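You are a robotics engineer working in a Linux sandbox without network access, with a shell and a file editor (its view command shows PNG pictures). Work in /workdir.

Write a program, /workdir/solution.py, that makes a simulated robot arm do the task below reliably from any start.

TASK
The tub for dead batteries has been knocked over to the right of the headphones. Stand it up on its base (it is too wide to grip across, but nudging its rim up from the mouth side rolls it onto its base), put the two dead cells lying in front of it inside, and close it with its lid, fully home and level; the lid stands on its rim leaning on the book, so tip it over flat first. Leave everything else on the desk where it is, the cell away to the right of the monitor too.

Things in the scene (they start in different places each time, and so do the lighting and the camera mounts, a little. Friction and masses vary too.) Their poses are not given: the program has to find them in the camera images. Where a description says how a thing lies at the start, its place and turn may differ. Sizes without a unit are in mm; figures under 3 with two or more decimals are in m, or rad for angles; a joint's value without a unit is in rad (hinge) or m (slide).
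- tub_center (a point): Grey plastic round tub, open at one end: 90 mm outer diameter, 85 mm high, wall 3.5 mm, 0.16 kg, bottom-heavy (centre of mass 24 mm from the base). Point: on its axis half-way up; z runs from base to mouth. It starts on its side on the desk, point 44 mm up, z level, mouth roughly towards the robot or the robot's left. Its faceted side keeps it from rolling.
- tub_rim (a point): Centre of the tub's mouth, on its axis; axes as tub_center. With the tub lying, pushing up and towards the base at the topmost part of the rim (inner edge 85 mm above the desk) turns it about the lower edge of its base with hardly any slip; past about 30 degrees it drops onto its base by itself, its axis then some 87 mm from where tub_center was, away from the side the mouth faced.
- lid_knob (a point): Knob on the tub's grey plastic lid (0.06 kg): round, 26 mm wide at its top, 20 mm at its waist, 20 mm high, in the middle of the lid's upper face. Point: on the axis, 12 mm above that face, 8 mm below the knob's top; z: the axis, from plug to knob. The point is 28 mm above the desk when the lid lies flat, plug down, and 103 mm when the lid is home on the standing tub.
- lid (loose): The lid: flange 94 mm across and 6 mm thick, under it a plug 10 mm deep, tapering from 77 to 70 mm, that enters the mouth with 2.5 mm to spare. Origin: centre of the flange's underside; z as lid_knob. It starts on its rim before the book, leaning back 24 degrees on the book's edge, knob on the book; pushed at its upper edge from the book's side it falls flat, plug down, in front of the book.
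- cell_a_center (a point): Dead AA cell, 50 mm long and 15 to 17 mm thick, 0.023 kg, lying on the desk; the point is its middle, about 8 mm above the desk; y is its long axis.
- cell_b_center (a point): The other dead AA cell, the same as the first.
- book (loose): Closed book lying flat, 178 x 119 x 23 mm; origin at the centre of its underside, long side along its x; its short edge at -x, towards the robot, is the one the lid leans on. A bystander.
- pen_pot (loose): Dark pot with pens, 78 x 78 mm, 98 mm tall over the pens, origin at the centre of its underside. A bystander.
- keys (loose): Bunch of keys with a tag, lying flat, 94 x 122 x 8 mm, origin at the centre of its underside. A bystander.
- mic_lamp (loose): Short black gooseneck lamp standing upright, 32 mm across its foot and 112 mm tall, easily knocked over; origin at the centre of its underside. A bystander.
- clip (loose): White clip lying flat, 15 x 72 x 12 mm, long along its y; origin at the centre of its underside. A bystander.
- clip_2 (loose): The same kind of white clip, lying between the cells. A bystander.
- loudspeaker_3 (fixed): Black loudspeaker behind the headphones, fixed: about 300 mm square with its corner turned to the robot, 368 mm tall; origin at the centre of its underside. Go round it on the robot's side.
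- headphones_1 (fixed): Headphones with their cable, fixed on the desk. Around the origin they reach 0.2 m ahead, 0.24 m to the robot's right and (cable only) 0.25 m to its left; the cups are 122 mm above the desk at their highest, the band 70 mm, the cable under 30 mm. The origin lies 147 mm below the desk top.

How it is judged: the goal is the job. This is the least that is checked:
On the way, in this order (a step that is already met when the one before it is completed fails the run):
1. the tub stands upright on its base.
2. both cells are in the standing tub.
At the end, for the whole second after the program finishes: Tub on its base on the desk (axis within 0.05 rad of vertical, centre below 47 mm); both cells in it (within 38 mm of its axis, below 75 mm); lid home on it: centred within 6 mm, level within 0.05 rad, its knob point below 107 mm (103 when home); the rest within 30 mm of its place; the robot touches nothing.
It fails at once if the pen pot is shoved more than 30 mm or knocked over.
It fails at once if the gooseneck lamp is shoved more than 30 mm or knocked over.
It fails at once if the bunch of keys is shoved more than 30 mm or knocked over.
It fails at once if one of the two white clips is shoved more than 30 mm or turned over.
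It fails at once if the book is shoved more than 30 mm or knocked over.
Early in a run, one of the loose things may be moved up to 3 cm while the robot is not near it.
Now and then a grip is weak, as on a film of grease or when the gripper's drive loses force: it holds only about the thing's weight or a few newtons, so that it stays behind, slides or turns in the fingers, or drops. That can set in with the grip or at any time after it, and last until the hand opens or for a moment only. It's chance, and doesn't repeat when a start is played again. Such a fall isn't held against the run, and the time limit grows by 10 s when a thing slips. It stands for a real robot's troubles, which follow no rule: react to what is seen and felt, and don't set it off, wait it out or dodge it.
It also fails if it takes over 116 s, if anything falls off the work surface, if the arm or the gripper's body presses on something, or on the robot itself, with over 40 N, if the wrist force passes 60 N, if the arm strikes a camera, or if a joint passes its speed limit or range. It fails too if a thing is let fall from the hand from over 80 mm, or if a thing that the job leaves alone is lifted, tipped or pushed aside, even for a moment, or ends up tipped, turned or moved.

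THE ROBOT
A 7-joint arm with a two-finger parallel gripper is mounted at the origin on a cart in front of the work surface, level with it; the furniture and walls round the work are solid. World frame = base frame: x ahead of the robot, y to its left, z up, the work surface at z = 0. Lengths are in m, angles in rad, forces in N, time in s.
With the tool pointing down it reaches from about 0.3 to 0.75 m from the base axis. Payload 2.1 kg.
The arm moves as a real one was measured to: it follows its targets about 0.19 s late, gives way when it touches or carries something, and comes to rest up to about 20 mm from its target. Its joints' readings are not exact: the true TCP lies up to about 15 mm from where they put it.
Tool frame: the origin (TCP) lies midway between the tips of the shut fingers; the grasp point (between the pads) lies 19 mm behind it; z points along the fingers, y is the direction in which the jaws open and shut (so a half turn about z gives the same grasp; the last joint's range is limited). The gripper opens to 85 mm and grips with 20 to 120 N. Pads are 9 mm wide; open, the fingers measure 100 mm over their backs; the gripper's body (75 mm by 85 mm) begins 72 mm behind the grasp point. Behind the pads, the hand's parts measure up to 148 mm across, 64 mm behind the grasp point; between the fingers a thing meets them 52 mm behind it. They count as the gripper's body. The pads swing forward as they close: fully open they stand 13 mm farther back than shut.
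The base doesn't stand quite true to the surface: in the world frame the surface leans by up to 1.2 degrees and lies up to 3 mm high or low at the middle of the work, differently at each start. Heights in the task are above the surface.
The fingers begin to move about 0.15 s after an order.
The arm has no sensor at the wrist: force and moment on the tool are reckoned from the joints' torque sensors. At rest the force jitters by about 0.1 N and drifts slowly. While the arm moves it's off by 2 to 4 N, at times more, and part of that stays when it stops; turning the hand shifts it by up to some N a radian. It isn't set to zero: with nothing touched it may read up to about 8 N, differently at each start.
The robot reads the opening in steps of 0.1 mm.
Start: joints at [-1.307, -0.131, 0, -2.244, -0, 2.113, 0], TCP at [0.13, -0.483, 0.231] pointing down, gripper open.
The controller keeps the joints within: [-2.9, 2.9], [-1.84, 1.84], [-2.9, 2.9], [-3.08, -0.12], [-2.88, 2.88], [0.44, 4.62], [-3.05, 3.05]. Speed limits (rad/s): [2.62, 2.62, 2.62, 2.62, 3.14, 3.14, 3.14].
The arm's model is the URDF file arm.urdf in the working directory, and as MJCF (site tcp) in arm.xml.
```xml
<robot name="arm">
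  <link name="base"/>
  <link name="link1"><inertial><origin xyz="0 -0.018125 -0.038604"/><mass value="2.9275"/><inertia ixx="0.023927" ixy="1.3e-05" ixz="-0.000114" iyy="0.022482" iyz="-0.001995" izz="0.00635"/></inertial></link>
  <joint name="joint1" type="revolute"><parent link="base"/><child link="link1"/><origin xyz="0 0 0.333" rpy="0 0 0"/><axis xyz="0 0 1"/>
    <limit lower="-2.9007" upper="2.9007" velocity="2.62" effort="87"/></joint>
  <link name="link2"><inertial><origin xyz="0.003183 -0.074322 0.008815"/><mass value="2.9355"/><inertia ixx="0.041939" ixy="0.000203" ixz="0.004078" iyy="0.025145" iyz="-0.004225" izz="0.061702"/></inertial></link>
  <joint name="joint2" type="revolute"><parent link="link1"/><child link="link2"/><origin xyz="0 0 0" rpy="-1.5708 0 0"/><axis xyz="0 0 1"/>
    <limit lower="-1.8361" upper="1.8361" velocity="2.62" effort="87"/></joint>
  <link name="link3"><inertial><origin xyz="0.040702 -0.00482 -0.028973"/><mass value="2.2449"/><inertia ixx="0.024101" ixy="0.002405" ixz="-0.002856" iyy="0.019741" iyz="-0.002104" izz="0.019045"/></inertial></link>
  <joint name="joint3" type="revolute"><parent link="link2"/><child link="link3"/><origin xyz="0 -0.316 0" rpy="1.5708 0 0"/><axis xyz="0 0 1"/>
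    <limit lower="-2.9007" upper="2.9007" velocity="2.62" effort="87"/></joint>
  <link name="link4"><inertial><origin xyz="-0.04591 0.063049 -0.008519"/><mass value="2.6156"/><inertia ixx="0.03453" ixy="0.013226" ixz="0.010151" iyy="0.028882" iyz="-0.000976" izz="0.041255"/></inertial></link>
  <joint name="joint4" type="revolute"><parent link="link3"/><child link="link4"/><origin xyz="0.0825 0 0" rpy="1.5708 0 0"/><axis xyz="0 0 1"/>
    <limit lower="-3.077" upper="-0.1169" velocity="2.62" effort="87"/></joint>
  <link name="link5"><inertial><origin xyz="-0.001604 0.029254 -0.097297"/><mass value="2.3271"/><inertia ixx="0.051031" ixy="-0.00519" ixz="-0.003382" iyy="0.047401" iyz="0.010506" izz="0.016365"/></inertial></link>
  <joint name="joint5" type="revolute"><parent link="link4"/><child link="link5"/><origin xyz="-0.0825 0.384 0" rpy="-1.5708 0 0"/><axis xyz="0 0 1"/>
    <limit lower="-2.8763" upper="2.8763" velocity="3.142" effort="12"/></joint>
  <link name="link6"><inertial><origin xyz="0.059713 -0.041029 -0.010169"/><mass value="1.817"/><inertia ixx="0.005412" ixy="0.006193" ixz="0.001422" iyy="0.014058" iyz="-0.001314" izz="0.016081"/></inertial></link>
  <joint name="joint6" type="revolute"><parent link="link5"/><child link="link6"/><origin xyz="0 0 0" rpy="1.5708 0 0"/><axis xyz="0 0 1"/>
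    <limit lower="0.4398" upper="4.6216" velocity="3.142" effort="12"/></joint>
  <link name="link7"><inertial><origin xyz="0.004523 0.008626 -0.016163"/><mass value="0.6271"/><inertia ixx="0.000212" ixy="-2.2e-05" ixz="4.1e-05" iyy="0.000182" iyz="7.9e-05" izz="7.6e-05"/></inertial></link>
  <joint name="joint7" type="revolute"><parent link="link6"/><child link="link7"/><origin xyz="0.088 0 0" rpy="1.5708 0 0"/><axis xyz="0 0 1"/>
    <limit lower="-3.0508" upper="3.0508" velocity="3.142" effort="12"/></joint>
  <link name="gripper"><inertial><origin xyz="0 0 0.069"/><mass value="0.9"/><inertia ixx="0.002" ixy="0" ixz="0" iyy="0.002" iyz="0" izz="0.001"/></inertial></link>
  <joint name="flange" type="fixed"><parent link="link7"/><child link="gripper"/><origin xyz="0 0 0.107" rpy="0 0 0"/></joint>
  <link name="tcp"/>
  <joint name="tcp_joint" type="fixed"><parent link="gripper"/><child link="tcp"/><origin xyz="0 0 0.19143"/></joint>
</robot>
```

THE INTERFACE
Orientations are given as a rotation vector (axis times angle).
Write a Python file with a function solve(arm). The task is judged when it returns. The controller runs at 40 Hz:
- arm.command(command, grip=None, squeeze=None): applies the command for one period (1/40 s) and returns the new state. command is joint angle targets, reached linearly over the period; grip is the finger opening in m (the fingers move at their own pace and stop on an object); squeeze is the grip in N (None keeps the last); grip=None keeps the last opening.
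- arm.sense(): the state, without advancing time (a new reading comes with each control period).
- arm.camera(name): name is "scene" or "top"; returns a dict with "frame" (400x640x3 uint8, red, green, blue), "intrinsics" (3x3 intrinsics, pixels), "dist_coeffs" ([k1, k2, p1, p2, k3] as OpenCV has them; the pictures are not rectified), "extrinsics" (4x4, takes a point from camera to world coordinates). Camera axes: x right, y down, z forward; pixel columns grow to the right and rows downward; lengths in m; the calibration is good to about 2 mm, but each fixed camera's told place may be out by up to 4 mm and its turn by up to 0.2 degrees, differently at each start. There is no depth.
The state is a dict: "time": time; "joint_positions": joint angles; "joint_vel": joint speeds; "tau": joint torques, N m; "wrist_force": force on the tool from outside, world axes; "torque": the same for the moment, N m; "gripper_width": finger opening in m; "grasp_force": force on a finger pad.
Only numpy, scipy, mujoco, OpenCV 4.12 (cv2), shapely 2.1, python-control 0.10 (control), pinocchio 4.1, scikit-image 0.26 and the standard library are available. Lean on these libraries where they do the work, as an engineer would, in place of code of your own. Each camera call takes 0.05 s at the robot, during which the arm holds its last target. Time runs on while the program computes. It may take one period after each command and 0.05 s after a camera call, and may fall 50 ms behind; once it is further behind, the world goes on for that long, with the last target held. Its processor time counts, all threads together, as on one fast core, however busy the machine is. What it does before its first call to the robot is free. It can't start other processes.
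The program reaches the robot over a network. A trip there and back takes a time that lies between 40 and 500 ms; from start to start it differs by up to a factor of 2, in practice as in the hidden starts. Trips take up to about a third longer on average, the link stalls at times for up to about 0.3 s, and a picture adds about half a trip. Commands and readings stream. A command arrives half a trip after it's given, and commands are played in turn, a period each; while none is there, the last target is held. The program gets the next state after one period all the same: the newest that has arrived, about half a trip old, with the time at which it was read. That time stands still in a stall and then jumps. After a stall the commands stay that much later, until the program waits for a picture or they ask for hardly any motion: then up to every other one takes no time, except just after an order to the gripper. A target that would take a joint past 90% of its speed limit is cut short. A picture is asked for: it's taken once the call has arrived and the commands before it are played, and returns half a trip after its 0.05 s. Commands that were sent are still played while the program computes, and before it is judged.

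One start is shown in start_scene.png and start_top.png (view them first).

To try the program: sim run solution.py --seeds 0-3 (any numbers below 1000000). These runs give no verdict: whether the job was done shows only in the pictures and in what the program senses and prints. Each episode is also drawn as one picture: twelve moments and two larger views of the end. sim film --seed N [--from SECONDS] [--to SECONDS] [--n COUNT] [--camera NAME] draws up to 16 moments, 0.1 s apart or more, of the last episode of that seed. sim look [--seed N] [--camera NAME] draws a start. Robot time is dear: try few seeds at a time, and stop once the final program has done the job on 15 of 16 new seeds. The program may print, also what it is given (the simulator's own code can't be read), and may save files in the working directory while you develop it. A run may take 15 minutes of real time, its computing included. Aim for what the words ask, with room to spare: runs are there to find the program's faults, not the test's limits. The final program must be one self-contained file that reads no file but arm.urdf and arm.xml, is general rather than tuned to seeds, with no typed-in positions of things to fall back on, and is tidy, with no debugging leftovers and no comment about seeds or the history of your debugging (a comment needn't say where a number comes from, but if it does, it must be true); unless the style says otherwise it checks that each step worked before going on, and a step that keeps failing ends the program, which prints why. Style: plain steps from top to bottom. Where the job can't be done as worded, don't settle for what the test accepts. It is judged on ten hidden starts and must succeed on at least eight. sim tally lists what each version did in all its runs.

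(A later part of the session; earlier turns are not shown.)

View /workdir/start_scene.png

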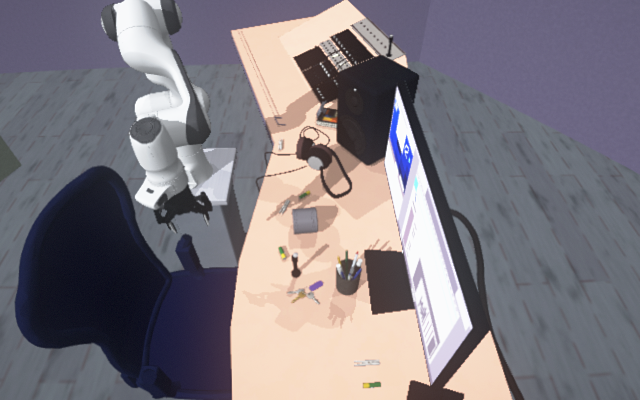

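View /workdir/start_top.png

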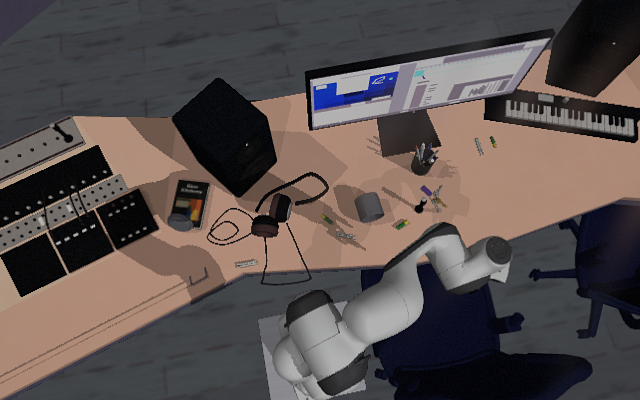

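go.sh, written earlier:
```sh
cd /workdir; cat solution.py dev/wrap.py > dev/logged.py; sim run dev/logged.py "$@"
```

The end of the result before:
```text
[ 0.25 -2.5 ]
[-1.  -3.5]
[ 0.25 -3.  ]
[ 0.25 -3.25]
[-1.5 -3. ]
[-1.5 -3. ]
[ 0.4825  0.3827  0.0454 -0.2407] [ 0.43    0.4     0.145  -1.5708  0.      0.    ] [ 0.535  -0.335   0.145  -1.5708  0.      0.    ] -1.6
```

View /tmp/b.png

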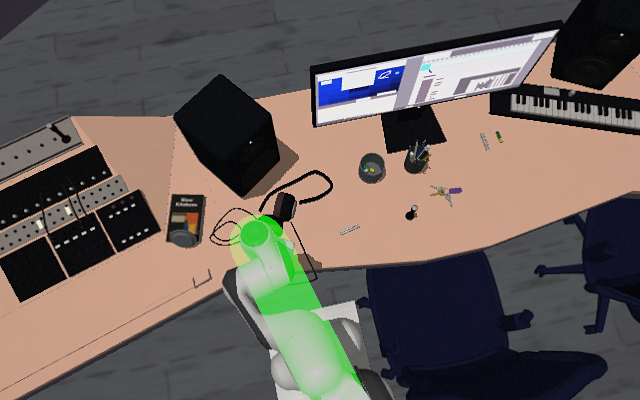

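```bash
cd /workdir/dev; sh go.sh --seeds 0-1 --film
```

```text
seed 0: ran (93.47 s, 0.93 s of it while the program computed)
  peaks (forces smoothed over 0.04 s; joint_speed as a share of its limit): {'wrist_N': 19.21, 'joint_speed': 0.79}
  printed:
       2.6   obs [ 3.5 -7.1] -> [ 0.1 -0.2] 
       2.6 find_tub (False, array([ 0.489 , -0.2851,  0.044 ,  2.6914]))
       2.6 plan_showing [ 0.445  -0.23    0.145  -1.5708  0.      0.    ]
       4.7 find_fingertips [ 0.75 -2.75]
       4.7   obs [-0.8  2.8] -> [0.  0.1] 
       4.7 plan_touch [ 0.49  -0.395  0.    -1.6    0.     0.   ]
       8.3   feel [ 486.9 -393.     2.5] [-3.1  2.  18. ]
       8.3   obs [2.5] -> [0.1] 
       8.3   obs [0.1 0.1] -> [0.1 0.1] 
       8.3 find_tub (False, array([ 0.4893, -0.2888,  0.044 ,  2.692 ]))
      11.5 roll_tub_upright None
      13.4   obs [ 0.2 -0.4] -> [ 0.2 -0.3] 
      13.4 find_tub (False, array([ 0.4989, -0.2757,  0.044 ,  2.6941]))
      19.4 roll_tub_upright None
      22.0   obs [ 1.5 -1.4] -> [ 0.9 -0.5] 
      22.0 find_tub (True, array([ 0.5938, -0.3318,  0.0425,  0.    ]))
      22.0 find_cells [array([ 0.4589, -0.1563,  0.008 ,  0.7867]), array([ 0.2957, -0.338 ,  0.008 ,  1.9909])]
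      22.0 plan_cell_grasp [ 0.4589 -0.1563  0.003  -2.3549  0.      0.    ]
      22.0 roomiest_yaw -1.6
      25.7   settle 1.2s [-0.2 -3.7 -4.6]
      27.2   feel [ 459.1 -157.     1.3] [ 0.2 -0.6 22.1]
      27.2   obs [3.4] -> [1.1] 
      28.7   grip 0.0 0.0132 49.5 z 2.4
      32.1   settle 1.0s [ 0.9 -2.7 -6.2]
      33.9   grip 0.0232 0.02316 0.0 z 41.0
      33.9 put_cell_in_tub True
      37.0   obs [ 0.8 -0.7] -> [ 0.6 -0.4] 
      37.0 find_tub (True, array([ 0.5931, -0.331 ,  0.0425,  0.    ]))
      37.0 find_cells [array([ 0.2951, -0.3376,  0.008 ,  1.9916])]
      37.0 plan_cell_grasp [ 0.2951 -0.3376  0.003  -1.15   -0.      0.    ]
      37.0 roomiest_yaw -1.6
      40.7   settle 0.8s [-2.4  0.5 -1.5]
      42.0   feel [ 294.3 -338.2   -0.5] [-0.7 -0.6 15. ]
      42.0   obs [1.6] -> [0.4] 
      43.4   grip 0.0 0.01308 49.7 z 2.8
      46.9   settle 1.0s [ 3.6  4.7 -1.4]
      48.6   grip 0.02308 0.02304 0.0 z 42.7
      48.6 put_cell_in_tub True
      51.6   obs [ 0.9 -0.6] -> [ 0.8 -0.4] 
      51.6 find_tub (True, array([ 0.593 , -0.3312,  0.0425,  0.    ]))
      51.6 find_cells []
      51.6 find_lid (False, array([ 0.4826,  0.3805,  0.0454, -0.2297]))
      51.6 plan_showing [ 0.43    0.4     0.145  -1.5708  0.      0.    ]
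      53.7 find_fingertips [ 0.5  -0.75]
      53.7   obs [-0.5  0.8] -> [-0.   0.2] 
      53.7 find_lid (False, array([ 0.4831,  0.3782,  0.0454, -0.2303]))
      57.6   settle 1.0s [ 1.8 -3.9 -0.7]
      59.7 tip_lid_over None
      62.2   obs [  2.1 -10.9] -> [-0.  -0.8] 
      62.2 find_lid (True, array([0.4083, 0.3986, 0.01  , 0.    ]))
      62.2   obs [ 0.7 -0.8] -> [ 0.6 -0.6] 
      62.2 find_tub (True, array([ 0.5927, -0.3328,  0.0425,  0.    ]))
      62.2 roomiest_yaw 0.0
      66.1   settle 1.4s [-1.2 -1.5  0.3]
      67.8   feel [410.2 397.2  14.1] [ 1.8 -1.4 23.9]
      67.8   obs [0.8] -> [0.2] 
      69.1   grip 0.0 0.02112 68.6 z 20.2
      69.8   grip 0.046 0.04596 0.0 z 20.2
      69.8 pick_up_lid False
      72.5   obs [-0.  -0.2] -> [-0.  -0.1] 
      72.5 find_lid (True, array([0.4091, 0.3973, 0.01  , 0.    ]))
      72.5   obs [ 0.8 -0.7] -> [ 0.7 -0.6] 
      72.5 find_tub (True, array([ 0.5927, -0.3328,  0.0425,  0.    ]))
      72.5 roomiest_yaw 0.0
      75.8   settle 0.8s [-1.5 -0.  -1.3]
      77.3   feel [408.5 397.7  13.7] [-0.6  0.3 18.9]
      77.3   obs [0.3] -> [0.2] 
      78.6   grip 0.0 0.021840000000000002 68.7 z 17.6
      79.3   grip 0.046 0.04596 0.0 z 17.6
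      79.3 pick_up_lid False
      82.0   obs [-0.3 -0.1] -> [-0.2 -0.1] 
      82.0 find_lid (True, array([0.4098, 0.3965, 0.01  , 0.    ]))
      82.0   obs [ 0.7 -0.8] -> [ 0.6 -0.7] 
      82.0 find_tub (True, array([ 0.5927, -0.3329,  0.0425,  0.    ]))
      82.0 roomiest_yaw 0.0
      85.7   settle 1.3s [-1.   0.5 -1.6]
      87.3   feel [410.4 396.3  13.6] [ 0.6 -0.3 18.8]
      87.3   obs [0.2] -> [0.1] 
      88.6   grip 0.0 0.021240000000000002 68.6 z 20.3
      89.2   grip 0.046 0.04596 0.0 z 20.2
      89.2 pick_up_lid False
      92.0   obs [-0.2 -0.2] -> [-0.1 -0.2] 
      92.0 find_lid (True, array([0.4103, 0.3961, 0.01  , 0.    ]))
    Stopped: the lid could not be put on the tub.
    tag -0.0114 cal [ 0.0055  0.0013  0.0057  0.001   0.0016 -0.0001 -0.     -0.0107  0.0026 -0.003 ]
seed 1: ran (91.51 s, 0.84 s of it while the program computed)
  peaks (forces smoothed over 0.04 s; joint_speed as a share of its limit): {'wrist_N': 17.37, 'joint_speed': 0.79}
  printed:
       2.7   obs [-5.   2.9] -> [-0.2  0.1] 
       2.7 find_tub (False, array([ 0.4048, -0.2256,  0.044 ,  3.2002]))
       2.7 plan_showing [ 0.37   -0.215   0.145  -1.5708  0.      0.    ]
       4.9 find_fingertips [ 1. -2.]
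       4.9   obs [-1.  2.] -> [-0.   0.1] 
       4.9 plan_touch [ 0.4  -0.14  0.   -1.6   0.    0.  ]
       8.2   feel [ 398.8 -136.6    4.9] [-1.2  3.4 16.7]
       8.2   obs [4.9] -> [0.4] 
       8.2   obs [-0.1  0.4] -> [-0.1  0.2] 
       8.2 find_tub (False, array([ 0.4039, -0.2301,  0.044 ,  3.1998]))
      10.8 roll_tub_upright None
      13.0   obs [0.2 0. ] -> [0.2 0. ] 
      13.0 find_tub (False, array([ 0.395 , -0.2486,  0.044 ,  3.1984]))
      19.1 roll_tub_upright None
      21.7   obs [ 0.7 -1. ] -> [ 0.4 -0.5] 
      21.7 find_tub (True, array([ 0.5026, -0.2488,  0.0425,  0.    ]))
      21.7 find_cells [array([ 0.3562, -0.3436,  0.008 ,  1.3235]), array([ 0.4118, -0.0799,  0.008 ,  1.2632])]
      21.7 plan_cell_grasp [ 0.3562 -0.3436  0.003  -1.8181  0.      0.    ]
      21.7 roomiest_yaw -1.6
      25.5   settle 0.9s [-1.3  2.4 -1. ]
      26.8   feel [ 357.3 -341.8    0.2] [ 1.1  1.8 16.4]
      26.8   obs [2.3] -> [0.4] 
      28.2   grip 0.0 0.012960000000000001 49.9 z 3.5
      31.3   settle 1.0s [ 1.9  2.2 -2.6]
      33.1   grip 0.02296 0.02292 0.0 z 43.1
      33.1 put_cell_in_tub True
      36.0   obs [ 0.2 -0.6] -> [ 0.2 -0.4] 
      36.0 find_tub (True, array([ 0.5025, -0.2499,  0.0425,  0.    ]))
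      36.0 find_cells [array([ 0.4122, -0.0807,  0.008 ,  1.2616])]
      36.0 plan_cell_grasp [ 0.4122 -0.0807  0.003  -1.88    0.      0.    ]
      36.0 roomiest_yaw -1.6
      39.3   settle 1.0s [-1.1 -2.4 -0.8]
      40.8   feel [413.2 -80.1  -1.5] [ 1.   0.6 18.5]
      40.8   obs [0.6] -> [0.3] 
      42.1   grip 0.0 0.01308 49.7 z 2.8
      45.3   settle 1.0s [-0.6 -3.8 -1. ]
      47.1   grip 0.02308 0.02304 0.0 z 43.5
      47.1 put_cell_in_tub True
      50.0   obs [ 0.3 -0.5] -> [ 0.2 -0.4] 
      50.0 find_tub (True, array([ 0.5025, -0.25  ,  0.0425,  0.    ]))
      50.0 find_cells []
      50.0 find_lid (False, array([ 0.4665,  0.3702,  0.0454, -0.2925]))
      50.0 plan_showing [ 0.415   0.385   0.145  -1.5708  0.      0.    ]
      52.1 find_fingertips [-0.75 -1.  ]
      52.1   obs [0.8 1. ] -> [0.1 0.3] 
      52.1 find_lid (False, array([ 0.469 ,  0.3693,  0.0454, -0.2915]))
      55.2   settle 0.4s [-2.2  0.6 -0.4]
      57.4 tip_lid_over None
      60.0   obs [ 1.2 -3.4] -> [ 0.1 -0.2] 
      60.0 find_lid (True, array([0.3907, 0.3937, 0.01  , 0.    ]))
      60.0   obs [ 0.5 -0.3] -> [ 0.4 -0.2] 
      60.0 find_tub (True, array([ 0.5049, -0.2504,  0.0425,  0.    ]))
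      60.0 roomiest_yaw 0.0
      63.8   settle 1.3s [-0.9 -1.7 -0.3]
      65.4   feel [392.2 393.   13.5] [ 1.5 -0.8 20.2]
      65.4   obs [0.1] -> [0.] 
      66.7   grip 0.0 0.02052 67.0 z 19.5
      67.5   grip 0.046 0.04596 0.0 z 19.4
      67.5 pick_up_lid False
      70.3   obs [0.1 0.2] -> [0.1 0.1] 
      70.3 find_lid (True, array([0.3916, 0.3913, 0.01  , 0.    ]))
      70.3   obs [-0.  -0.2] -> [-0.  -0.2] 
      70.3 find_tub (True, array([ 0.5045, -0.2504,  0.0425,  0.    ]))
      70.3 roomiest_yaw 0.0
      73.8   settle 1.1s [-1.2  0.7 -1.4]
      75.5   feel [392.2 391.4  13.4] [ 0.5  0.2 21.7]
      75.5   obs [0.1] -> [0.] 
      76.8   grip 0.0 0.021 68.5 z 18.7
      77.5   grip 0.046 0.04596 0.0 z 18.7
      77.5 pick_up_lid False
      80.4   obs [ 0.5 -0.1] -> [ 0.3 -0.1] 
      80.4 find_lid (True, array([0.3907, 0.389 , 0.01  , 0.    ]))
      80.4   obs [ 0.2 -0.3] -> [ 0.1 -0.3] 
      80.4 find_tub (True, array([ 0.5046, -0.2505,  0.0425,  0.    ]))
      80.4 roomiest_yaw 0.0
      83.5   settle 0.7s [-0.8 -0.6 -1.7]
      85.2   feel [391.9 387.9  13.3] [ 1.2 -1.1 21.5]
      85.2   obs [-0.1] -> [-0.1] 
      86.5   grip 0.0 0.02088 68.6 z 18.6
      87.2   grip 0.046 0.04596 0.0 z 18.5
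      87.2 pick_up_lid False
      90.0   obs [ 0.  -0.1] -> [ 0.  -0.1] 
      90.0 find_lid (True, array([0.3916, 0.3859, 0.01  , 0.    ]))
    Stopped: the lid could not be put on the tub.
    tag 0.0175 cal [ 0.008   0.0021  0.0083  0.0023  0.0023  0.0014  0.      0.0022  0.0029 -0.0011]
seed 0 drawn, picture: /workdir/pics/film_24_0.png
seed 1 drawn, picture: /workdir/pics/film_24_1.png
2 run
```

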